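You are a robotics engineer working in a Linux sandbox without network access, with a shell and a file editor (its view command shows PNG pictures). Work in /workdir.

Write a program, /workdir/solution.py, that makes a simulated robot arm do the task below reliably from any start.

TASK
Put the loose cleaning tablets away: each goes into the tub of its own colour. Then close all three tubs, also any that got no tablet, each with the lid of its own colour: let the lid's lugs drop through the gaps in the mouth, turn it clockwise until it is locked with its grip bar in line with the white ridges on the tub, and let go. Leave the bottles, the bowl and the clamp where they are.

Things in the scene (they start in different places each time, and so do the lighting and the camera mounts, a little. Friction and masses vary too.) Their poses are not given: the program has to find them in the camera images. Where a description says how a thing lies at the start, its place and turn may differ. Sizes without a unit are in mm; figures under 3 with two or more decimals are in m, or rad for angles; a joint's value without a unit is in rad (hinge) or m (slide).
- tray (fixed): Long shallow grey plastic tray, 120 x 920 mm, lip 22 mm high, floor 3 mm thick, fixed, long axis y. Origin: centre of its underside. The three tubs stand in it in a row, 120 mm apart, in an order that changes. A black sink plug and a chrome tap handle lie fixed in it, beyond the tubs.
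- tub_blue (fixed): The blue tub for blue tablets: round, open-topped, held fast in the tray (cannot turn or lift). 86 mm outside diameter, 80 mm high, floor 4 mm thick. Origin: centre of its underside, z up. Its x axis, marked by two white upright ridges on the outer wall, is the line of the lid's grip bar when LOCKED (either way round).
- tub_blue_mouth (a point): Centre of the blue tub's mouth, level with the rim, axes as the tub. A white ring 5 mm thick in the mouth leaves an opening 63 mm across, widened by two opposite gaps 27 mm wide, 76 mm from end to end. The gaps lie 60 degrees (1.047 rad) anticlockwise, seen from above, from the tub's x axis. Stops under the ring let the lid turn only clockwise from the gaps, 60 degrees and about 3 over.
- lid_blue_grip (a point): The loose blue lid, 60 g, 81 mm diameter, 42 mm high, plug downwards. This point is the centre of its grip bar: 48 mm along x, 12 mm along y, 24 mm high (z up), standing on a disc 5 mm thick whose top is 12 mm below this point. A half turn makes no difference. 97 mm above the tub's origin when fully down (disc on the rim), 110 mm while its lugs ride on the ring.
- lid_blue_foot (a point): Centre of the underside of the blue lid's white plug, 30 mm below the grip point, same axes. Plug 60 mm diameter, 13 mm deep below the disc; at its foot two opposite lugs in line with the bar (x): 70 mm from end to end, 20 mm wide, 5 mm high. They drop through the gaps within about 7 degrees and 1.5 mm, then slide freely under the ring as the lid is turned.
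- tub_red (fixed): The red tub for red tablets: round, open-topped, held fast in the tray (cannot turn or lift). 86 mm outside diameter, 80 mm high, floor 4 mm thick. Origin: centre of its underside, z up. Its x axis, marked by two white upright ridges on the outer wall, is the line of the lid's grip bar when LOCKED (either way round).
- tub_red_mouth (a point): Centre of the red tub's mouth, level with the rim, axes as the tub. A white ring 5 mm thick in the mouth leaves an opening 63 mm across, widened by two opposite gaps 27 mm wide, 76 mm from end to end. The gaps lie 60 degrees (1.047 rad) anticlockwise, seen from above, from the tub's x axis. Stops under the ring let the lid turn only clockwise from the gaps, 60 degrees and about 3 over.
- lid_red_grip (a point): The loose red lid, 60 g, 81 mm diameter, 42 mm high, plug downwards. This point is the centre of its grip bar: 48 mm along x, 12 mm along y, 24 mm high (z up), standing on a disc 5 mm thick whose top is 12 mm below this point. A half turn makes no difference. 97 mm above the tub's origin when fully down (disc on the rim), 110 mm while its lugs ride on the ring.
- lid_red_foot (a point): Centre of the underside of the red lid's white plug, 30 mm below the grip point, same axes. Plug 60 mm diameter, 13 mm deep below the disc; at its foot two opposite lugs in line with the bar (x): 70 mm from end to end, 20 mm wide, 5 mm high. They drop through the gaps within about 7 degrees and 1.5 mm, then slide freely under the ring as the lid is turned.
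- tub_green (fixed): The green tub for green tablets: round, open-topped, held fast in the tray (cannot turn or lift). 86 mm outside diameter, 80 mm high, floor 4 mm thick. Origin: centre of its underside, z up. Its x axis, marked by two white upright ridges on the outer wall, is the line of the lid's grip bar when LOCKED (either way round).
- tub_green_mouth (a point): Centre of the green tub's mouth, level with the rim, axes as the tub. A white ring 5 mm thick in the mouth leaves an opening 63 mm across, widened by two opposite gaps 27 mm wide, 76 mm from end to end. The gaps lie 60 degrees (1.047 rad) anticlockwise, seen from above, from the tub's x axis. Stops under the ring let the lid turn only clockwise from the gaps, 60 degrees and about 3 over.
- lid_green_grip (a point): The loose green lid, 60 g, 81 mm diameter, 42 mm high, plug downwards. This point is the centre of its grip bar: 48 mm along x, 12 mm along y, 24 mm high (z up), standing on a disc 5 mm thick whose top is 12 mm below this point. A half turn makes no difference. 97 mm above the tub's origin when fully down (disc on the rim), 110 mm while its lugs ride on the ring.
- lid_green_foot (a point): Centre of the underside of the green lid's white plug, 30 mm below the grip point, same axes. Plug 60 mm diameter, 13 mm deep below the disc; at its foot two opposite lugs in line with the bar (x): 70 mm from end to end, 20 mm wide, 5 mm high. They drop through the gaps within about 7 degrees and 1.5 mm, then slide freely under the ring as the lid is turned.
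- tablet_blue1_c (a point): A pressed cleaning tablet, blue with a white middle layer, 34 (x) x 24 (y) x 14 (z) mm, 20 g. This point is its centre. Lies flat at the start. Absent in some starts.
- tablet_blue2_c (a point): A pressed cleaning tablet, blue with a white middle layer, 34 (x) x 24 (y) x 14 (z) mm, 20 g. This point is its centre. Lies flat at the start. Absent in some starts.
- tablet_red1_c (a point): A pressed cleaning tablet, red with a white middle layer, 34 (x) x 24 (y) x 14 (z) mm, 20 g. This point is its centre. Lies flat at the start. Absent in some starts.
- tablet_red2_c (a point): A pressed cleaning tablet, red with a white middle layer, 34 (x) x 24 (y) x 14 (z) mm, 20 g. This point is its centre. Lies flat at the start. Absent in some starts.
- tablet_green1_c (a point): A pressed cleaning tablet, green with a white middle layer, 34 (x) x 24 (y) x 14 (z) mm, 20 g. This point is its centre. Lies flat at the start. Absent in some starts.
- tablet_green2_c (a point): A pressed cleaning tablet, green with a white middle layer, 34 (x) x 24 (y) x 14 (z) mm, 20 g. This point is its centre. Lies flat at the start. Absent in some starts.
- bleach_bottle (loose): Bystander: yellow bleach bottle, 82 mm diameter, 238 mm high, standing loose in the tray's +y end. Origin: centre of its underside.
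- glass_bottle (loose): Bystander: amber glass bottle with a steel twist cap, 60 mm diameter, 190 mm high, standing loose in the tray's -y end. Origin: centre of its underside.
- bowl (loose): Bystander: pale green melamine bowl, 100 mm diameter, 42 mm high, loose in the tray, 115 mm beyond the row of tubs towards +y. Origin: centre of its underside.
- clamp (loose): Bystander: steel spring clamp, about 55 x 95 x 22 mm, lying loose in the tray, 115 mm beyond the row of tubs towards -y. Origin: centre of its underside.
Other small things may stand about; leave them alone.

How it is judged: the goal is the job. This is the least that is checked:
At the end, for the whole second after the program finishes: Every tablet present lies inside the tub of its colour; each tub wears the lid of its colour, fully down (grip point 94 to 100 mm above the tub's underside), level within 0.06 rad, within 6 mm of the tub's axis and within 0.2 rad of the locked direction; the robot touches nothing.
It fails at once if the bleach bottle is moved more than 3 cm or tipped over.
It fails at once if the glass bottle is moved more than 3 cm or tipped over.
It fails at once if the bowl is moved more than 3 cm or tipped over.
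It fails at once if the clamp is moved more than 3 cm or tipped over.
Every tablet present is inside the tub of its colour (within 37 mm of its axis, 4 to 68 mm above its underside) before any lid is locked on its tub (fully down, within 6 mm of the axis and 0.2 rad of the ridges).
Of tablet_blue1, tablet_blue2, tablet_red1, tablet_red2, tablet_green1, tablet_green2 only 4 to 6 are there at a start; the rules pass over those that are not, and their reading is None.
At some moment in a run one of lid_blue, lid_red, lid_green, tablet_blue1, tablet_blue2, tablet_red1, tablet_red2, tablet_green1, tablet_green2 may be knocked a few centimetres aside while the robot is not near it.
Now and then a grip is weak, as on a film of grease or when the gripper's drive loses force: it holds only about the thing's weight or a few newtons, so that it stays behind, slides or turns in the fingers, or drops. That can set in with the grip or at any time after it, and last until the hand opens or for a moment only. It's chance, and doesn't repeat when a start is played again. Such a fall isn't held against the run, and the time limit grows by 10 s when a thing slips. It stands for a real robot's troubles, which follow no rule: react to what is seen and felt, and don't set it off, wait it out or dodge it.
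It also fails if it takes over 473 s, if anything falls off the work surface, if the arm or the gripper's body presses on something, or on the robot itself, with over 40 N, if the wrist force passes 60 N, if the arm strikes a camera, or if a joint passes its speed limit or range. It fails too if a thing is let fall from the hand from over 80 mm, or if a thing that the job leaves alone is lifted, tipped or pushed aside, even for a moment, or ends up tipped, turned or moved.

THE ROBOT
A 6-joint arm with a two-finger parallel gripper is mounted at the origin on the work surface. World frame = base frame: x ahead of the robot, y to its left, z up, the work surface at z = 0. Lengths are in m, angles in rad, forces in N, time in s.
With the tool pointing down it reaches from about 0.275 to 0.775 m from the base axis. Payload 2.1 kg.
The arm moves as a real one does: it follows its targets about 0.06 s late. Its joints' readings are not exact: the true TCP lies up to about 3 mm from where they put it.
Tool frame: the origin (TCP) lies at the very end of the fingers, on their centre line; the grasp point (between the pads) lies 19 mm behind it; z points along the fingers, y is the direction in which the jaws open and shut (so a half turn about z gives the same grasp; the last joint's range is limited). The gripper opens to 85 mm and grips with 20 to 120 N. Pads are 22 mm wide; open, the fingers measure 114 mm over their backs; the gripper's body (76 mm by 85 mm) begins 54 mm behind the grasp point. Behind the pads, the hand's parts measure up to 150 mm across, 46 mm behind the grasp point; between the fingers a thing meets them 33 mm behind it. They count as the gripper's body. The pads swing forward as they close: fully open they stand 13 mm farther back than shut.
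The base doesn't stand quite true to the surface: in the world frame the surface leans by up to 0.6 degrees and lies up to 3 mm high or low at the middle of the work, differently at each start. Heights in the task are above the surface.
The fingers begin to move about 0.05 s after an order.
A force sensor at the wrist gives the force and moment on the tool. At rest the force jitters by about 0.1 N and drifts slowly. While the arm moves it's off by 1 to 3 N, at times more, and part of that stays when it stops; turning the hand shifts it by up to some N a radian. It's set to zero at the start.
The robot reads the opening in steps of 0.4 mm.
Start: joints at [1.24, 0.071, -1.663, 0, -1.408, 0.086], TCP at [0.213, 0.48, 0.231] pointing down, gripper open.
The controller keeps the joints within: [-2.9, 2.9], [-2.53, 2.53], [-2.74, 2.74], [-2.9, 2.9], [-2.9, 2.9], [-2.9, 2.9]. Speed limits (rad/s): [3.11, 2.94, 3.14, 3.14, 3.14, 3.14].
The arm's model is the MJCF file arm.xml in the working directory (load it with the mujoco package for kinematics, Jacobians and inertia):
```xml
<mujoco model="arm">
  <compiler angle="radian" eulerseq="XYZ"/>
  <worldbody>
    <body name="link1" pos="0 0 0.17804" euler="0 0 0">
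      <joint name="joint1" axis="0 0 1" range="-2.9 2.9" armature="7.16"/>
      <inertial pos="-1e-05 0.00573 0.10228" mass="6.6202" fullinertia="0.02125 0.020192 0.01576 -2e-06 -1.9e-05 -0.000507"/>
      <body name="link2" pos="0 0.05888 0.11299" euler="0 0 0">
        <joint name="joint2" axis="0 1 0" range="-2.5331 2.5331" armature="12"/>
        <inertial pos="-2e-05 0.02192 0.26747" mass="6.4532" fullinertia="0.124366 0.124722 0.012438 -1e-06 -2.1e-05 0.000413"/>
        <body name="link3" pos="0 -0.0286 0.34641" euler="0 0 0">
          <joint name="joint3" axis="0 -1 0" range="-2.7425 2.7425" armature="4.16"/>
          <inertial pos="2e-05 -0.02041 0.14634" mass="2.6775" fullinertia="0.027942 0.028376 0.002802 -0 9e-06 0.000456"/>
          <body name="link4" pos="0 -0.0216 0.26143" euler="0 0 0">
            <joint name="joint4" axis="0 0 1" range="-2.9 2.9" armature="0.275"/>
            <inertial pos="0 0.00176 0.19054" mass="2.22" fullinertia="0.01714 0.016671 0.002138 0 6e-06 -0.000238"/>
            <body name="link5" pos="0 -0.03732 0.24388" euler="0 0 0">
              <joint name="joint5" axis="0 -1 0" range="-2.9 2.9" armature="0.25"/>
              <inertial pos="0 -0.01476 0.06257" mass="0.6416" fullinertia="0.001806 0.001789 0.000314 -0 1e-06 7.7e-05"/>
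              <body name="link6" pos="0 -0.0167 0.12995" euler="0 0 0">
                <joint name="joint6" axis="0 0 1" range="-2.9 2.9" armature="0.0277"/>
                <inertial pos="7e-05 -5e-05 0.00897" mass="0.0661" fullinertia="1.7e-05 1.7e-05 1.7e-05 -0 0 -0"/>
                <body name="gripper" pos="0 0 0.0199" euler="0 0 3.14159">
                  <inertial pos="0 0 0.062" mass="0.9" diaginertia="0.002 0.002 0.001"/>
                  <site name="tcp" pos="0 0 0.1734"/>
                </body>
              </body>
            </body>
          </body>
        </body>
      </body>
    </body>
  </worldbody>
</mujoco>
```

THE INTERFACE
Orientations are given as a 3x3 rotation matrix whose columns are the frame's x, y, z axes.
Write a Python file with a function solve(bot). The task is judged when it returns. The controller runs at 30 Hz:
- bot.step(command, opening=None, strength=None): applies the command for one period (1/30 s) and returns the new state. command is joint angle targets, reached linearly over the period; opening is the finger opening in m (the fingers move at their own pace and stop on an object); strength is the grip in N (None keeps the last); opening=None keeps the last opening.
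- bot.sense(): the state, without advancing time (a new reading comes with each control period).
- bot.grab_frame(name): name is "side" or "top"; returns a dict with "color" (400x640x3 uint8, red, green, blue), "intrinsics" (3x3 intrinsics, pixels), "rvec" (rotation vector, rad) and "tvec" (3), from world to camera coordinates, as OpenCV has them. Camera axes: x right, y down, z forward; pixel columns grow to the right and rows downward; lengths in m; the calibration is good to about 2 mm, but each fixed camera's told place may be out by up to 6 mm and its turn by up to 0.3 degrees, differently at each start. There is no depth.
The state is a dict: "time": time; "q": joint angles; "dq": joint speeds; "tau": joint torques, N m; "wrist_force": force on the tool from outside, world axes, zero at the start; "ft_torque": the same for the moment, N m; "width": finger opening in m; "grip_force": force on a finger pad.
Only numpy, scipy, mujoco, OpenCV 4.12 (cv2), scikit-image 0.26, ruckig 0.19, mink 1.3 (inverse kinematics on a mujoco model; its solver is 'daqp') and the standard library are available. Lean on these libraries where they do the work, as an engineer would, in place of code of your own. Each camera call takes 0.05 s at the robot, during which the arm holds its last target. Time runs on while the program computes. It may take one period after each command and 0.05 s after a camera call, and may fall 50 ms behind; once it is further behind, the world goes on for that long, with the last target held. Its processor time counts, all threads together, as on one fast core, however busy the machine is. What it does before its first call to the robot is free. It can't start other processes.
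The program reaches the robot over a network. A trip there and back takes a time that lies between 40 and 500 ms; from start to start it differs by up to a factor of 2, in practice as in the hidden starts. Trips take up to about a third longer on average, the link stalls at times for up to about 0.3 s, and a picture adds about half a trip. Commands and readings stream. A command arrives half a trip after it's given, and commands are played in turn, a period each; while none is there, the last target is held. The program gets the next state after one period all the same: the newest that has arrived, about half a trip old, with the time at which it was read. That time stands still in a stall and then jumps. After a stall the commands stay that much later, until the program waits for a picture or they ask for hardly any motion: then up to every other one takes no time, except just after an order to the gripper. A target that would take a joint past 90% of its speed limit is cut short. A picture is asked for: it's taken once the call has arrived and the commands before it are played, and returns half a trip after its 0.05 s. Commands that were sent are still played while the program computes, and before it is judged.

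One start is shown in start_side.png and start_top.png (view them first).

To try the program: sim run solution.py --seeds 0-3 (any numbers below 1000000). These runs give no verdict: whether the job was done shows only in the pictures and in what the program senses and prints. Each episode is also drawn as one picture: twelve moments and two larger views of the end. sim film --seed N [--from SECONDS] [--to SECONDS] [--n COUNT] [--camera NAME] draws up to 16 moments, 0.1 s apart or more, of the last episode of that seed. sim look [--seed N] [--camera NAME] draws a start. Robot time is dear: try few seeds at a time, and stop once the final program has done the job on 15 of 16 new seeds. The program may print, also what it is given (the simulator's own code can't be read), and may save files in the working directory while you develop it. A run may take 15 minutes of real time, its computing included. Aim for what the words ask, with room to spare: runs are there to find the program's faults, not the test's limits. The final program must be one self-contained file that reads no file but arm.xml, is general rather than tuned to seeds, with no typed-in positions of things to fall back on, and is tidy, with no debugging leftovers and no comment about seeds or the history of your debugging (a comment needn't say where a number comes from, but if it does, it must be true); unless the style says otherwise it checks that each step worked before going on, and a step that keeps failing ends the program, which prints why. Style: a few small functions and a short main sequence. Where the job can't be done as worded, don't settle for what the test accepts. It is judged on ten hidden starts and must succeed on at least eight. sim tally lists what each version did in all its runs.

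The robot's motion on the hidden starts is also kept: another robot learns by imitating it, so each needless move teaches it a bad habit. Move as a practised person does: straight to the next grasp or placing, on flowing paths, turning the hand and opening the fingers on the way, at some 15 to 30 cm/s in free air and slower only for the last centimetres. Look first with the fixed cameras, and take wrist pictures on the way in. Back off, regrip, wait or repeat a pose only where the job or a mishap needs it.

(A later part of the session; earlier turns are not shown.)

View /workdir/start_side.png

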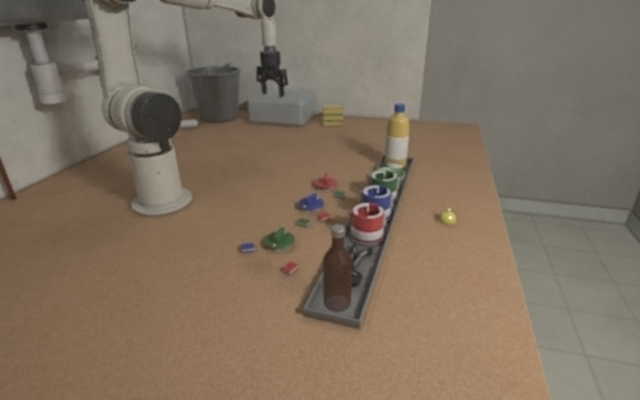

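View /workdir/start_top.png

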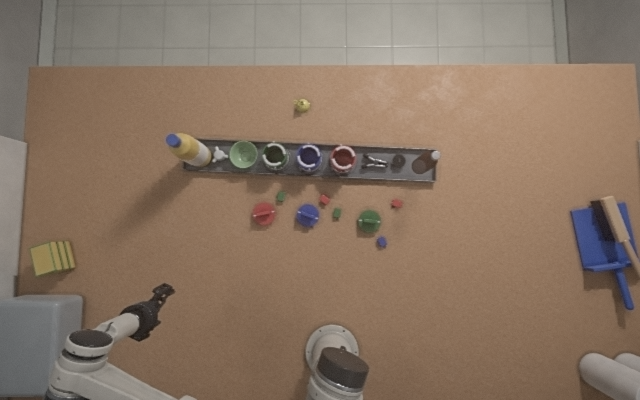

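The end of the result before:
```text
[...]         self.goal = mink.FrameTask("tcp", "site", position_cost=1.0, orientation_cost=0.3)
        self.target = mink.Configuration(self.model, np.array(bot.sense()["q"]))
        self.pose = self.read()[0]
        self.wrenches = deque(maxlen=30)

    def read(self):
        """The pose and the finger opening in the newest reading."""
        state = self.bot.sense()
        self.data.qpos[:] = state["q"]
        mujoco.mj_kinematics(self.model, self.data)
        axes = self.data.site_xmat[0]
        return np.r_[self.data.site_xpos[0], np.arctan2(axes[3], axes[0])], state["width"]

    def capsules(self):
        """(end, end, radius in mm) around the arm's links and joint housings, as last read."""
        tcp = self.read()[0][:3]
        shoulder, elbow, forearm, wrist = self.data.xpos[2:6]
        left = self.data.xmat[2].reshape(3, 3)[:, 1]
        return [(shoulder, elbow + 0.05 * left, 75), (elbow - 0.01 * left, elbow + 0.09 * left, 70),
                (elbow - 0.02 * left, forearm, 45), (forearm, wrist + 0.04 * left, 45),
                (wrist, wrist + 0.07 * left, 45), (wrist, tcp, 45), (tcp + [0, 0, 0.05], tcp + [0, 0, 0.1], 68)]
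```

```bash
cd /workdir && sim run solution.py --seeds 104-107
```

```text
seed 104: ran (90.89 s, 1.7 s of it while the program computed)
  peaks (forces smoothed over 0.04 s; joint_speed as a share of its limit): {'wrist_N': 26.24, 'joint_speed': 0.6}
  printed:
    blue tablet: done
    green tablet: done
    red tablet: done
    red tablet: done
    blue tablet: done
    green tablet: done
    blue lid: done
    red lid: done
    green lid: done
    the tablets are put away and all three lids are locked
seed 105: ran (86.47 s, 1.37 s of it while the program computed)
  peaks (forces smoothed over 0.04 s; joint_speed as a share of its limit): {'wrist_N': 24.55, 'joint_speed': 0.56}
  printed:
    red tablet: done
    green tablet: done
    blue tablet: done
    red tablet: done
    green tablet: done
    blue lid: done
    green lid: done
    red lid: done
    the tablets are put away and all three lids are locked
seed 106: ran (83.44 s, 1.39 s of it while the program computed)
  peaks (forces smoothed over 0.04 s; joint_speed as a share of its limit): {'wrist_N': 24.8, 'joint_speed': 0.54}
  printed:
    red tablet: done
    green tablet: done
    blue tablet: done
    green tablet: done
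    blue tablet: done
    green lid: done
    red lid: done
    blue lid: done
    the tablets are put away and all three lids are locked
seed 107: ran (92.7 s, 1.74 s of it while the program computed)
  peaks (forces smoothed over 0.04 s; joint_speed as a share of its limit): {'wrist_N': 24.46, 'joint_speed': 0.52}
  printed:
    green tablet: done
    red tablet: done
    blue tablet: done
    blue tablet: done
    green tablet: done
    red tablet: done
    green lid: done
    red lid: done
    blue lid: done
    the tablets are put away and all three lids are locked
seed 104 drawn, picture: /workdir/pics/film_42_104.png
seed 105 drawn, picture: /workdir/pics/film_42_105.png
seed 106 drawn, picture: /workdir/pics/film_42_106.png
seed 107 drawn, picture: /workdir/pics/film_42_107.png
4 run
```

View /workdir/pics/film_42_104.png

View /workdir/pics/film_42_105.png

View /workdir/pics/film_42_106.png

View /workdir/pics/film_42_107.png

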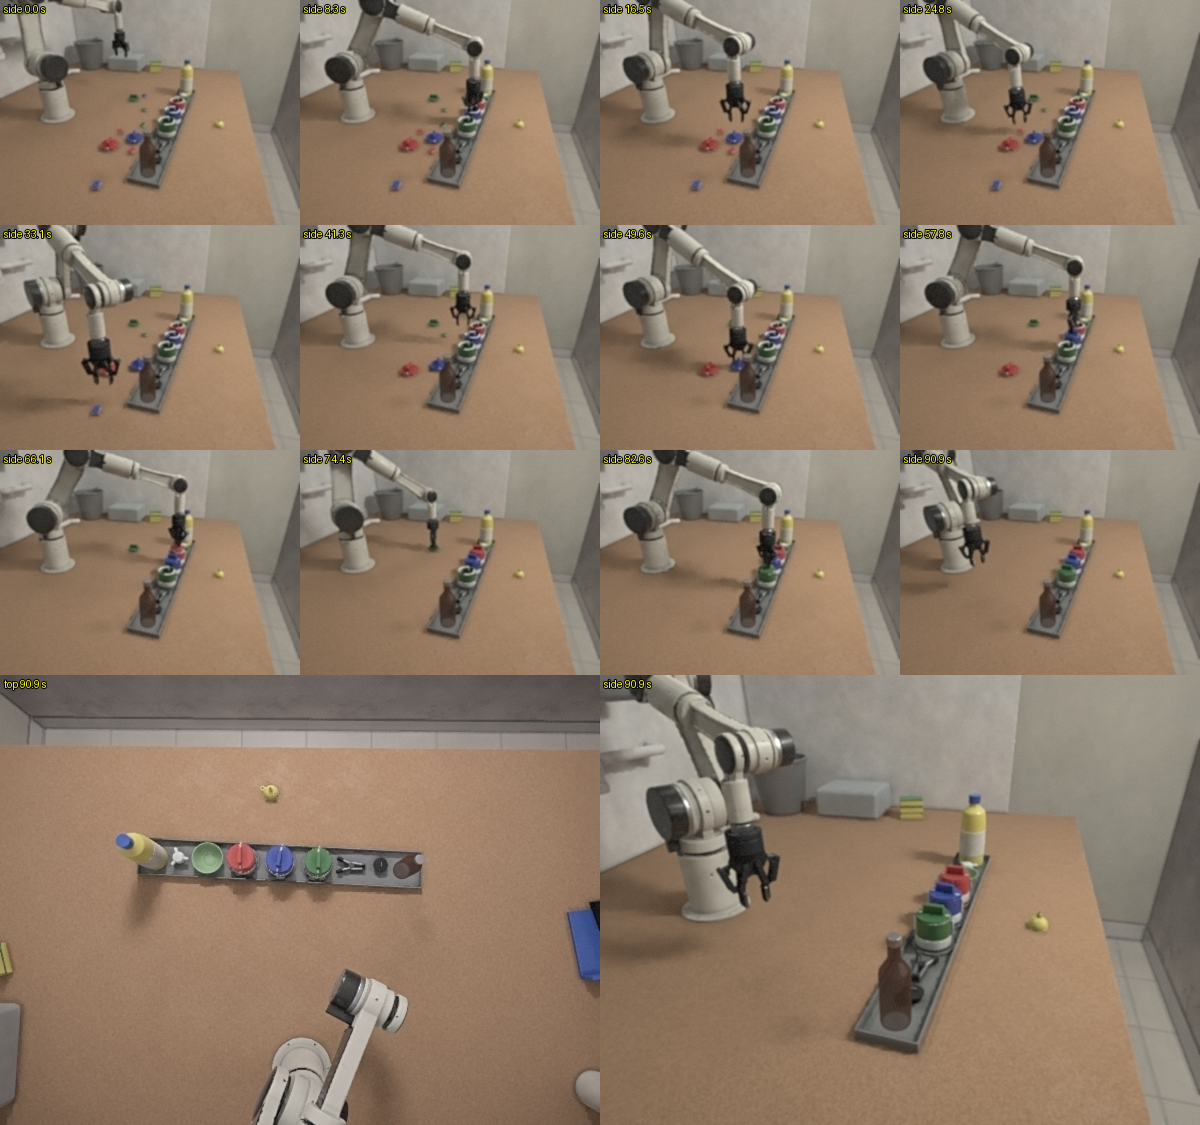

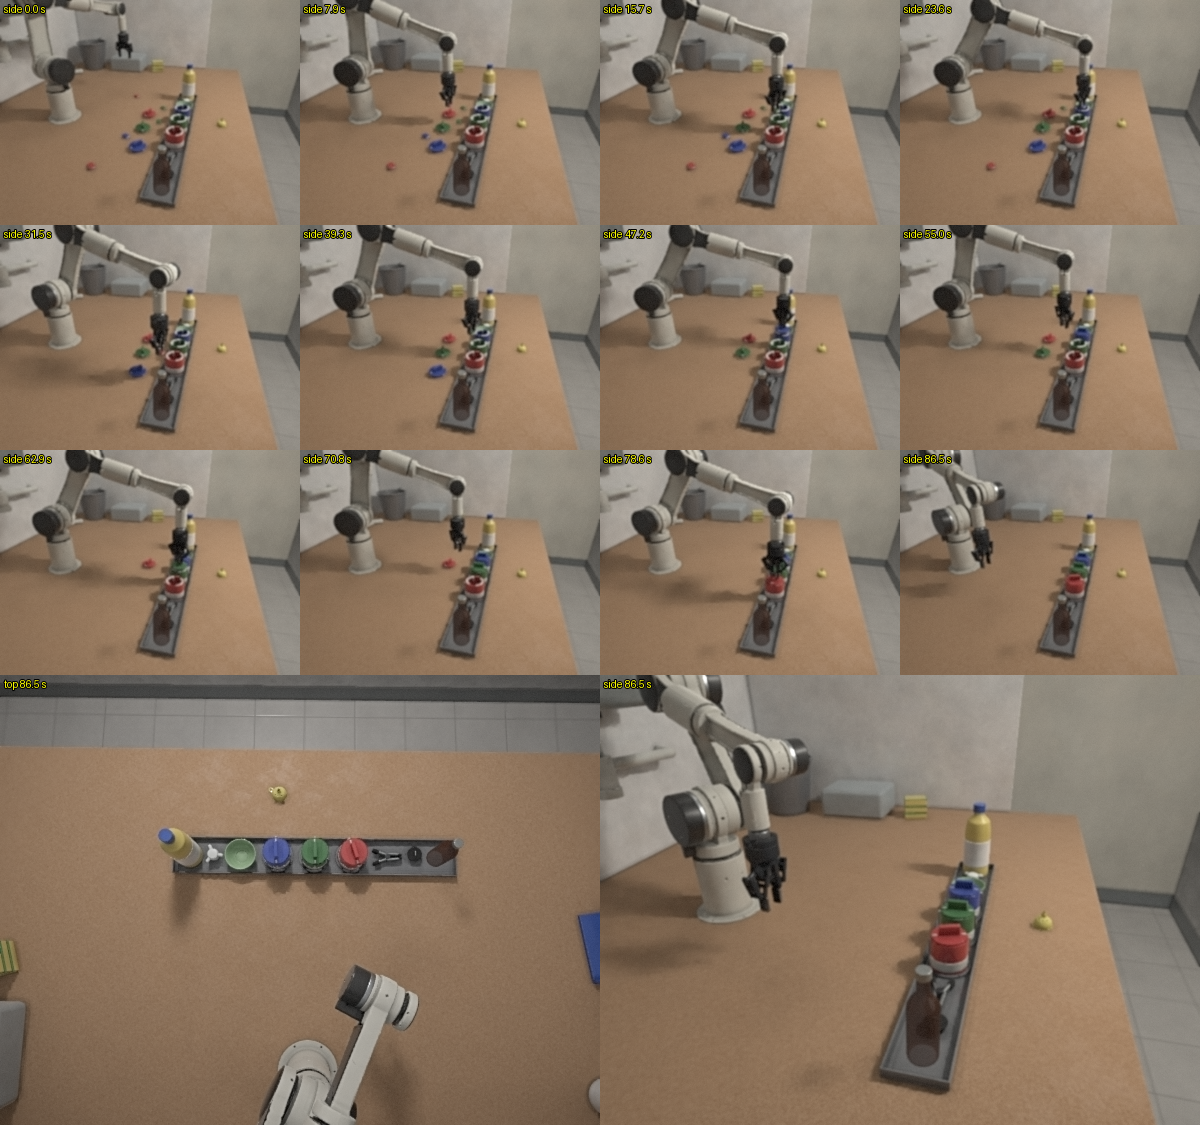

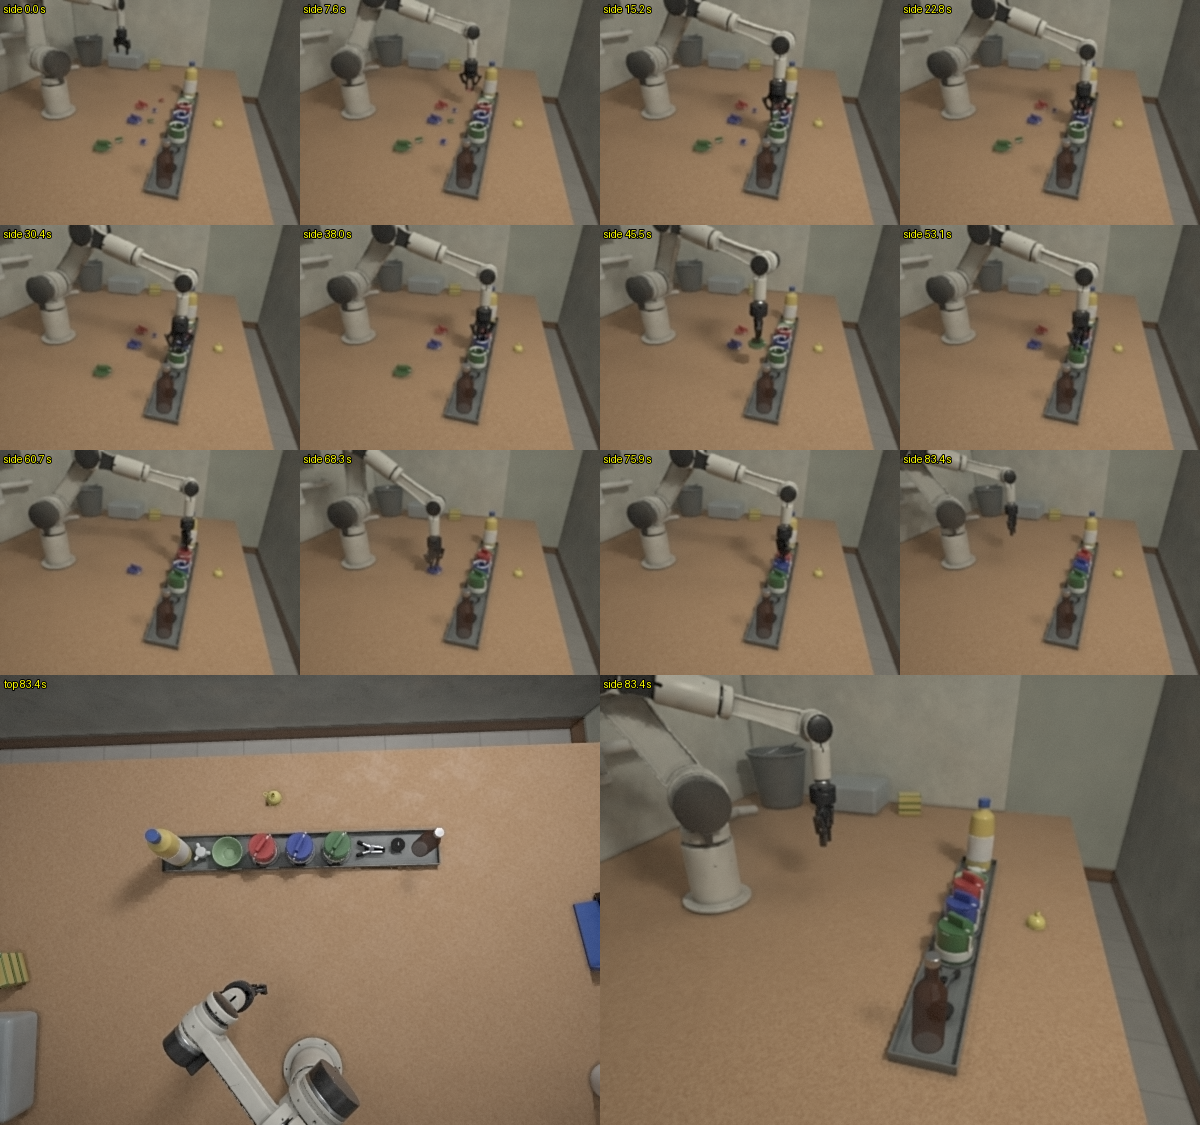

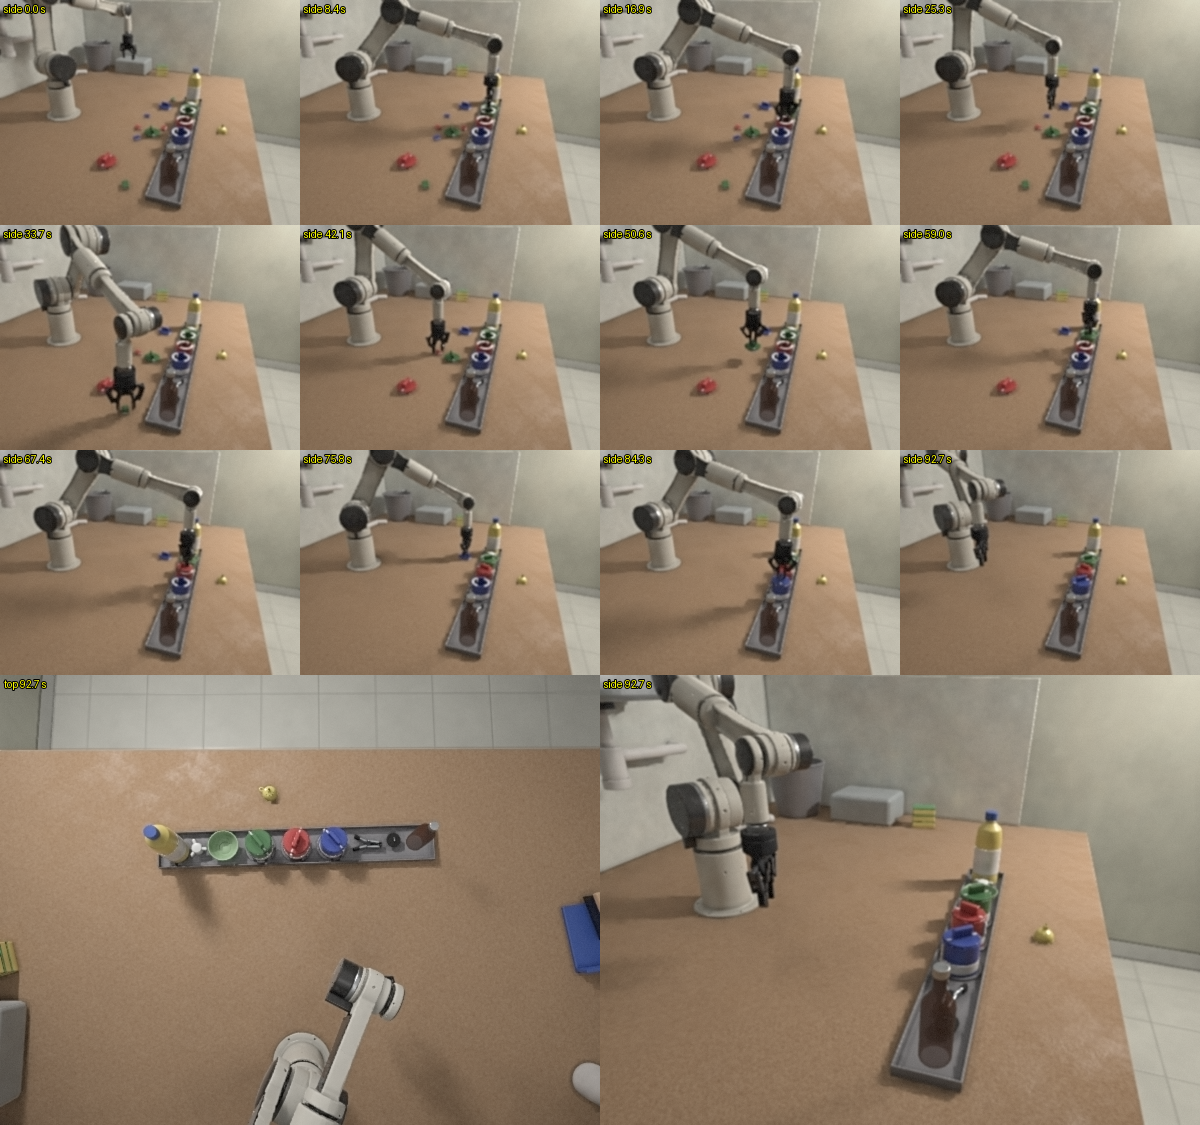

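```bash
cd /workdir && sim run solution.py --seeds 108-111
```

```text
seed 108: ran (80.95 s, 1.36 s of it while the program computed)
  peaks (forces smoothed over 0.04 s; joint_speed as a share of its limit): {'wrist_N': 24.55, 'joint_speed': 0.56}
  printed:
    red tablet: done
    red tablet: done
    green tablet: done
    green tablet: done
    blue tablet: done
    green lid: done
    blue lid: done
    red lid: done
    the tablets are put away and all three lids are locked
seed 109: ran (72.87 s, 1.37 s of it while the program computed)
  peaks (forces smoothed over 0.04 s; joint_speed as a share of its limit): {'wrist_N': 23.79, 'joint_speed': 0.54}
  printed:
    green tablet: done
    blue tablet: done
    blue tablet: done
    green tablet: done
    blue lid: done
    red lid: done
    green lid: done
    the tablets are put away and all three lids are locked
seed 110: ran (77.98 s, 1.31 s of it while the program computed)
  peaks (forces smoothed over 0.04 s; joint_speed as a share of its limit): {'wrist_N': 27.51, 'joint_speed': 0.61}
  printed:
    blue tablet: done
    green tablet: done
    red tablet: done
    red tablet: done
    green lid: done
    blue lid: done
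    red lid: done
    the tablets are put away and all three lids are locked
seed 111: ran (88.26 s, 1.66 s of it while the program computed)
  peaks (forces smoothed over 0.04 s; joint_speed as a share of its limit): {'wrist_N': 24.37, 'joint_speed': 0.54}
  printed:
    green tablet: done
    red tablet: done
    green tablet: done
    red tablet: done
    blue tablet: done
    blue tablet: moved, missed or slipped; looking again
    blue tablet: done
    red lid: done
    green lid: done
    blue lid: done
    the tablets are put away and all three lids are locked
seed 108 drawn, picture: /workdir/pics/film_46_108.png
seed 109 drawn, picture: /workdir/pics/film_46_109.png
seed 110 drawn, picture: /workdir/pics/film_46_110.png
seed 111 drawn, picture: /workdir/pics/film_46_111.png
4 run
```

View /workdir/pics/film_46_108.png

View /workdir/pics/film_46_109.png

View /workdir/pics/film_46_110.png

View /workdir/pics/film_46_111.png

```bash
cd /workdir && sim film --seed 111 --from 34 --to 52 --n 16 --camera top
```

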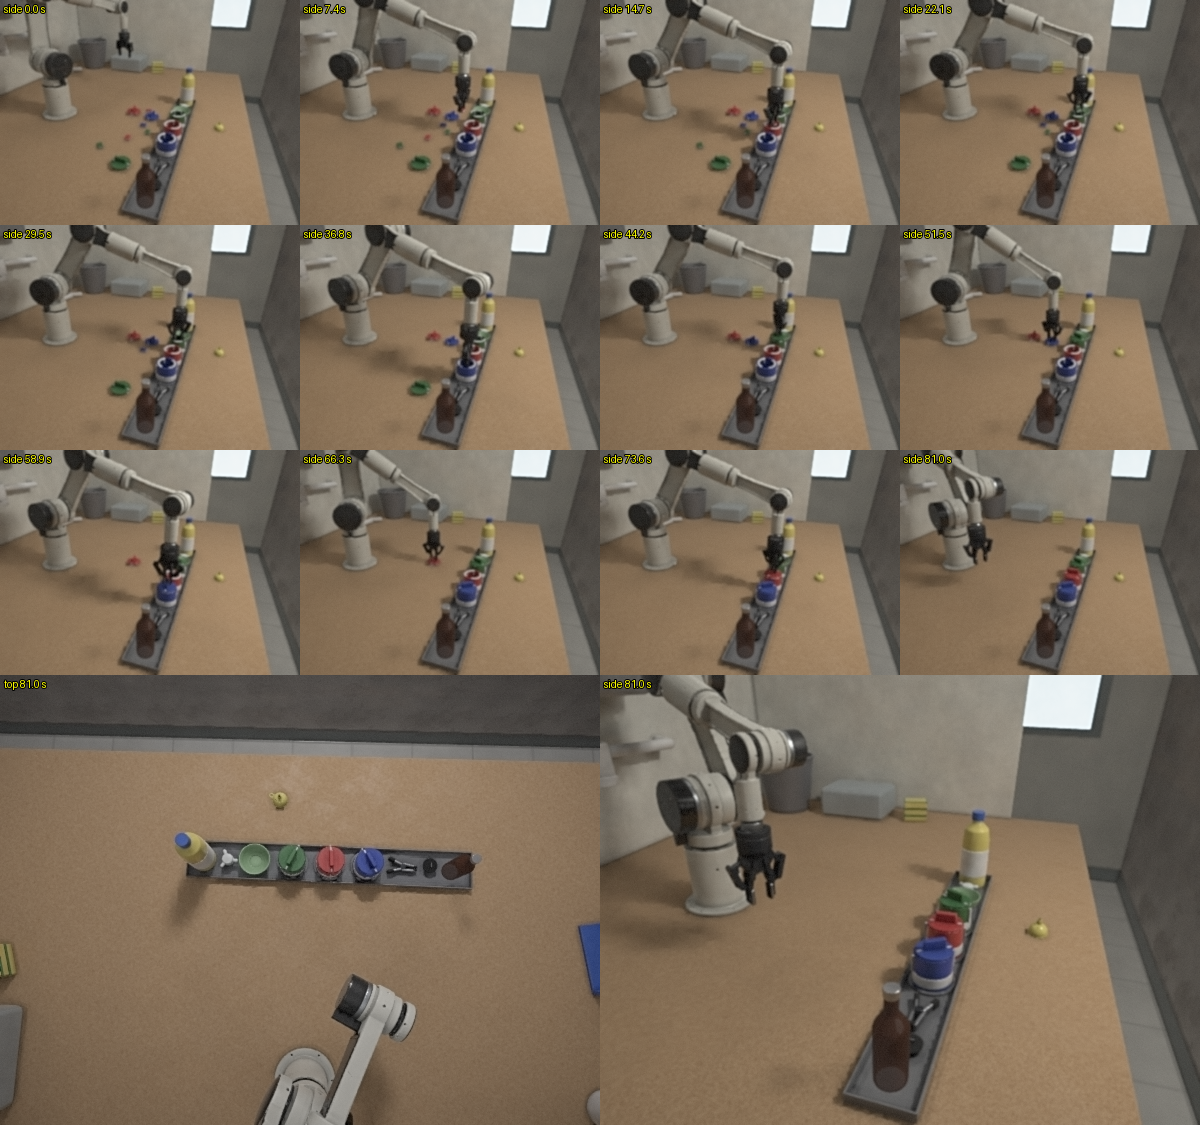

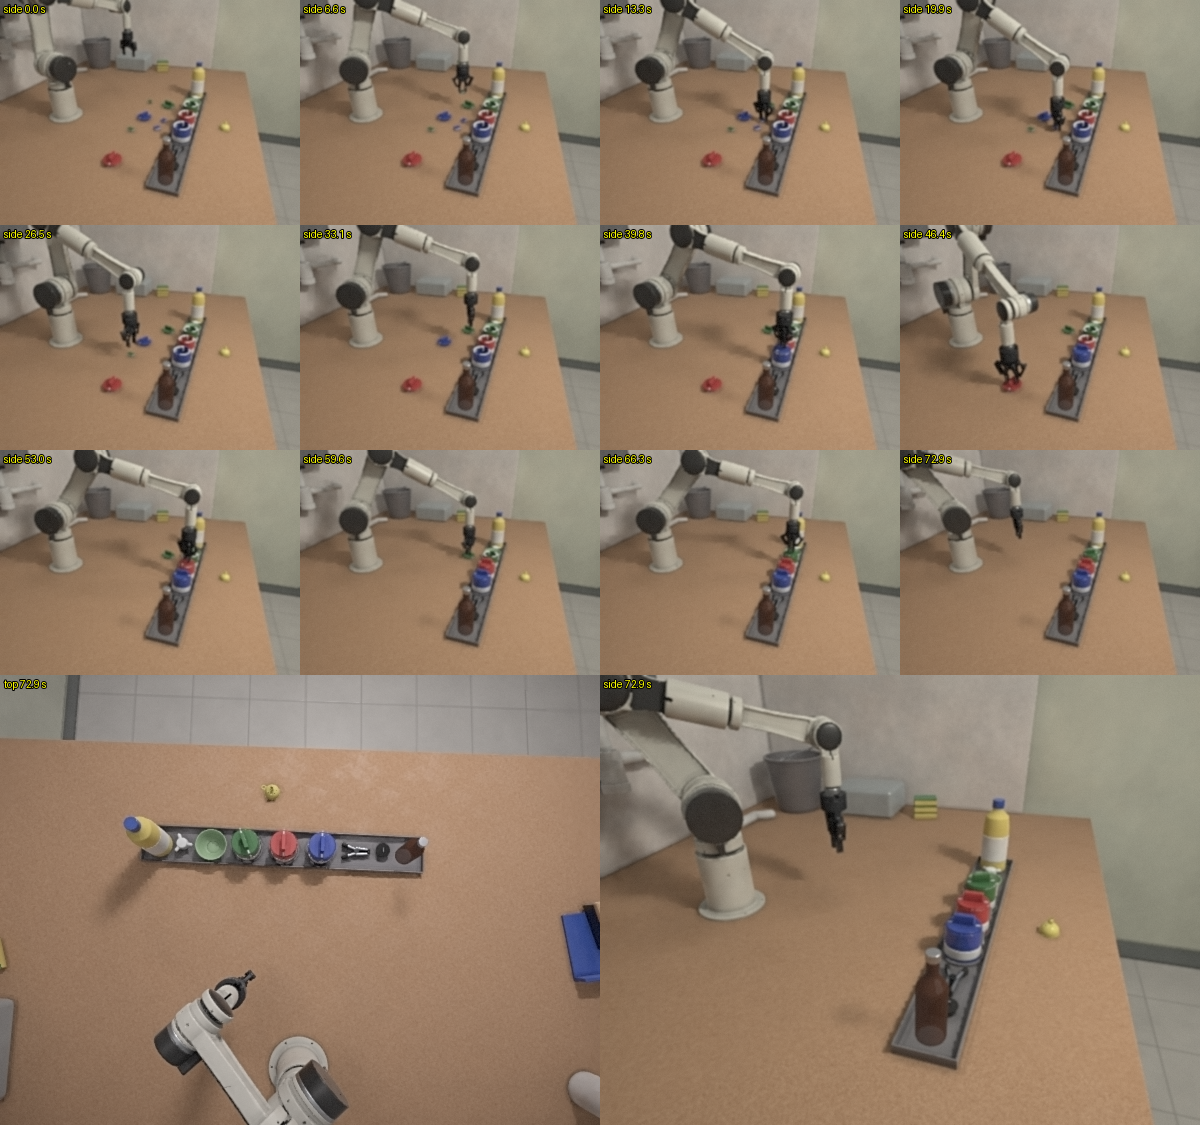

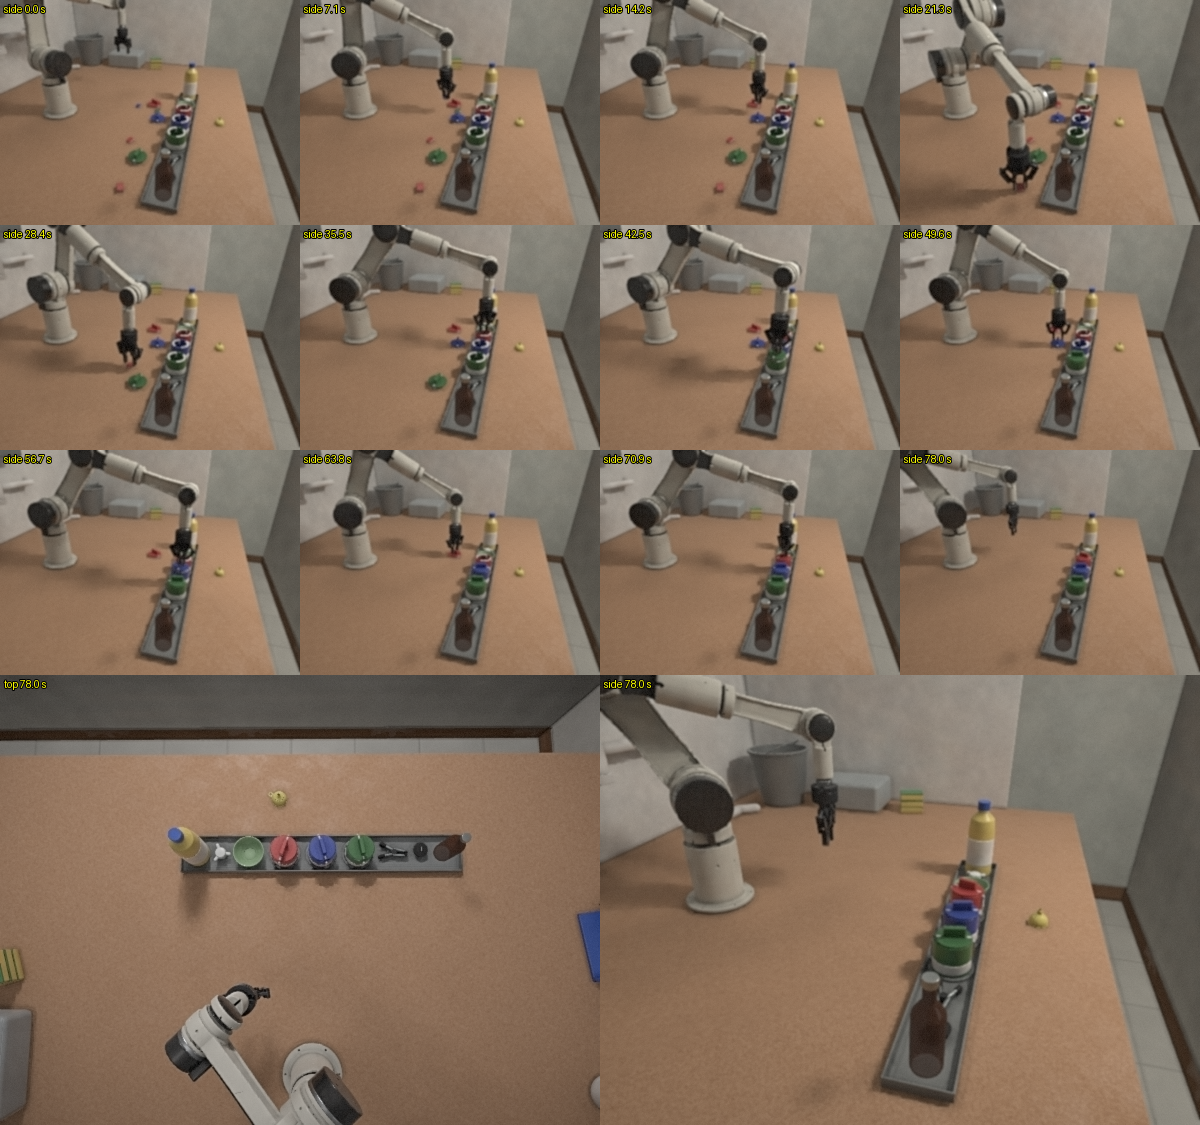

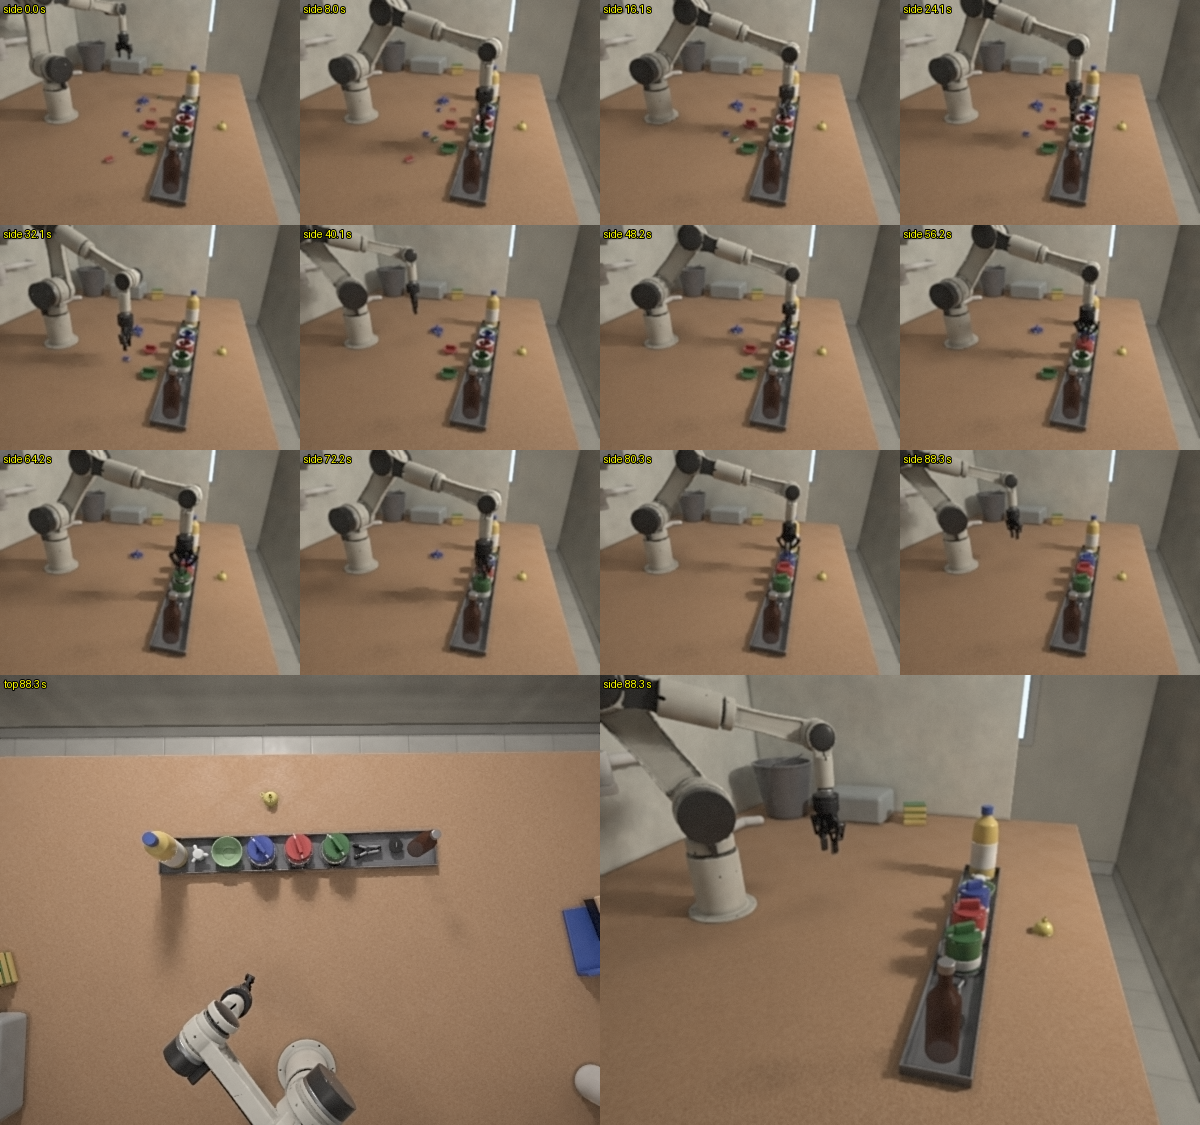

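```text
picture: /workdir/pics/part_0_111.png
```

View /workdir/pics/part_0_111.png

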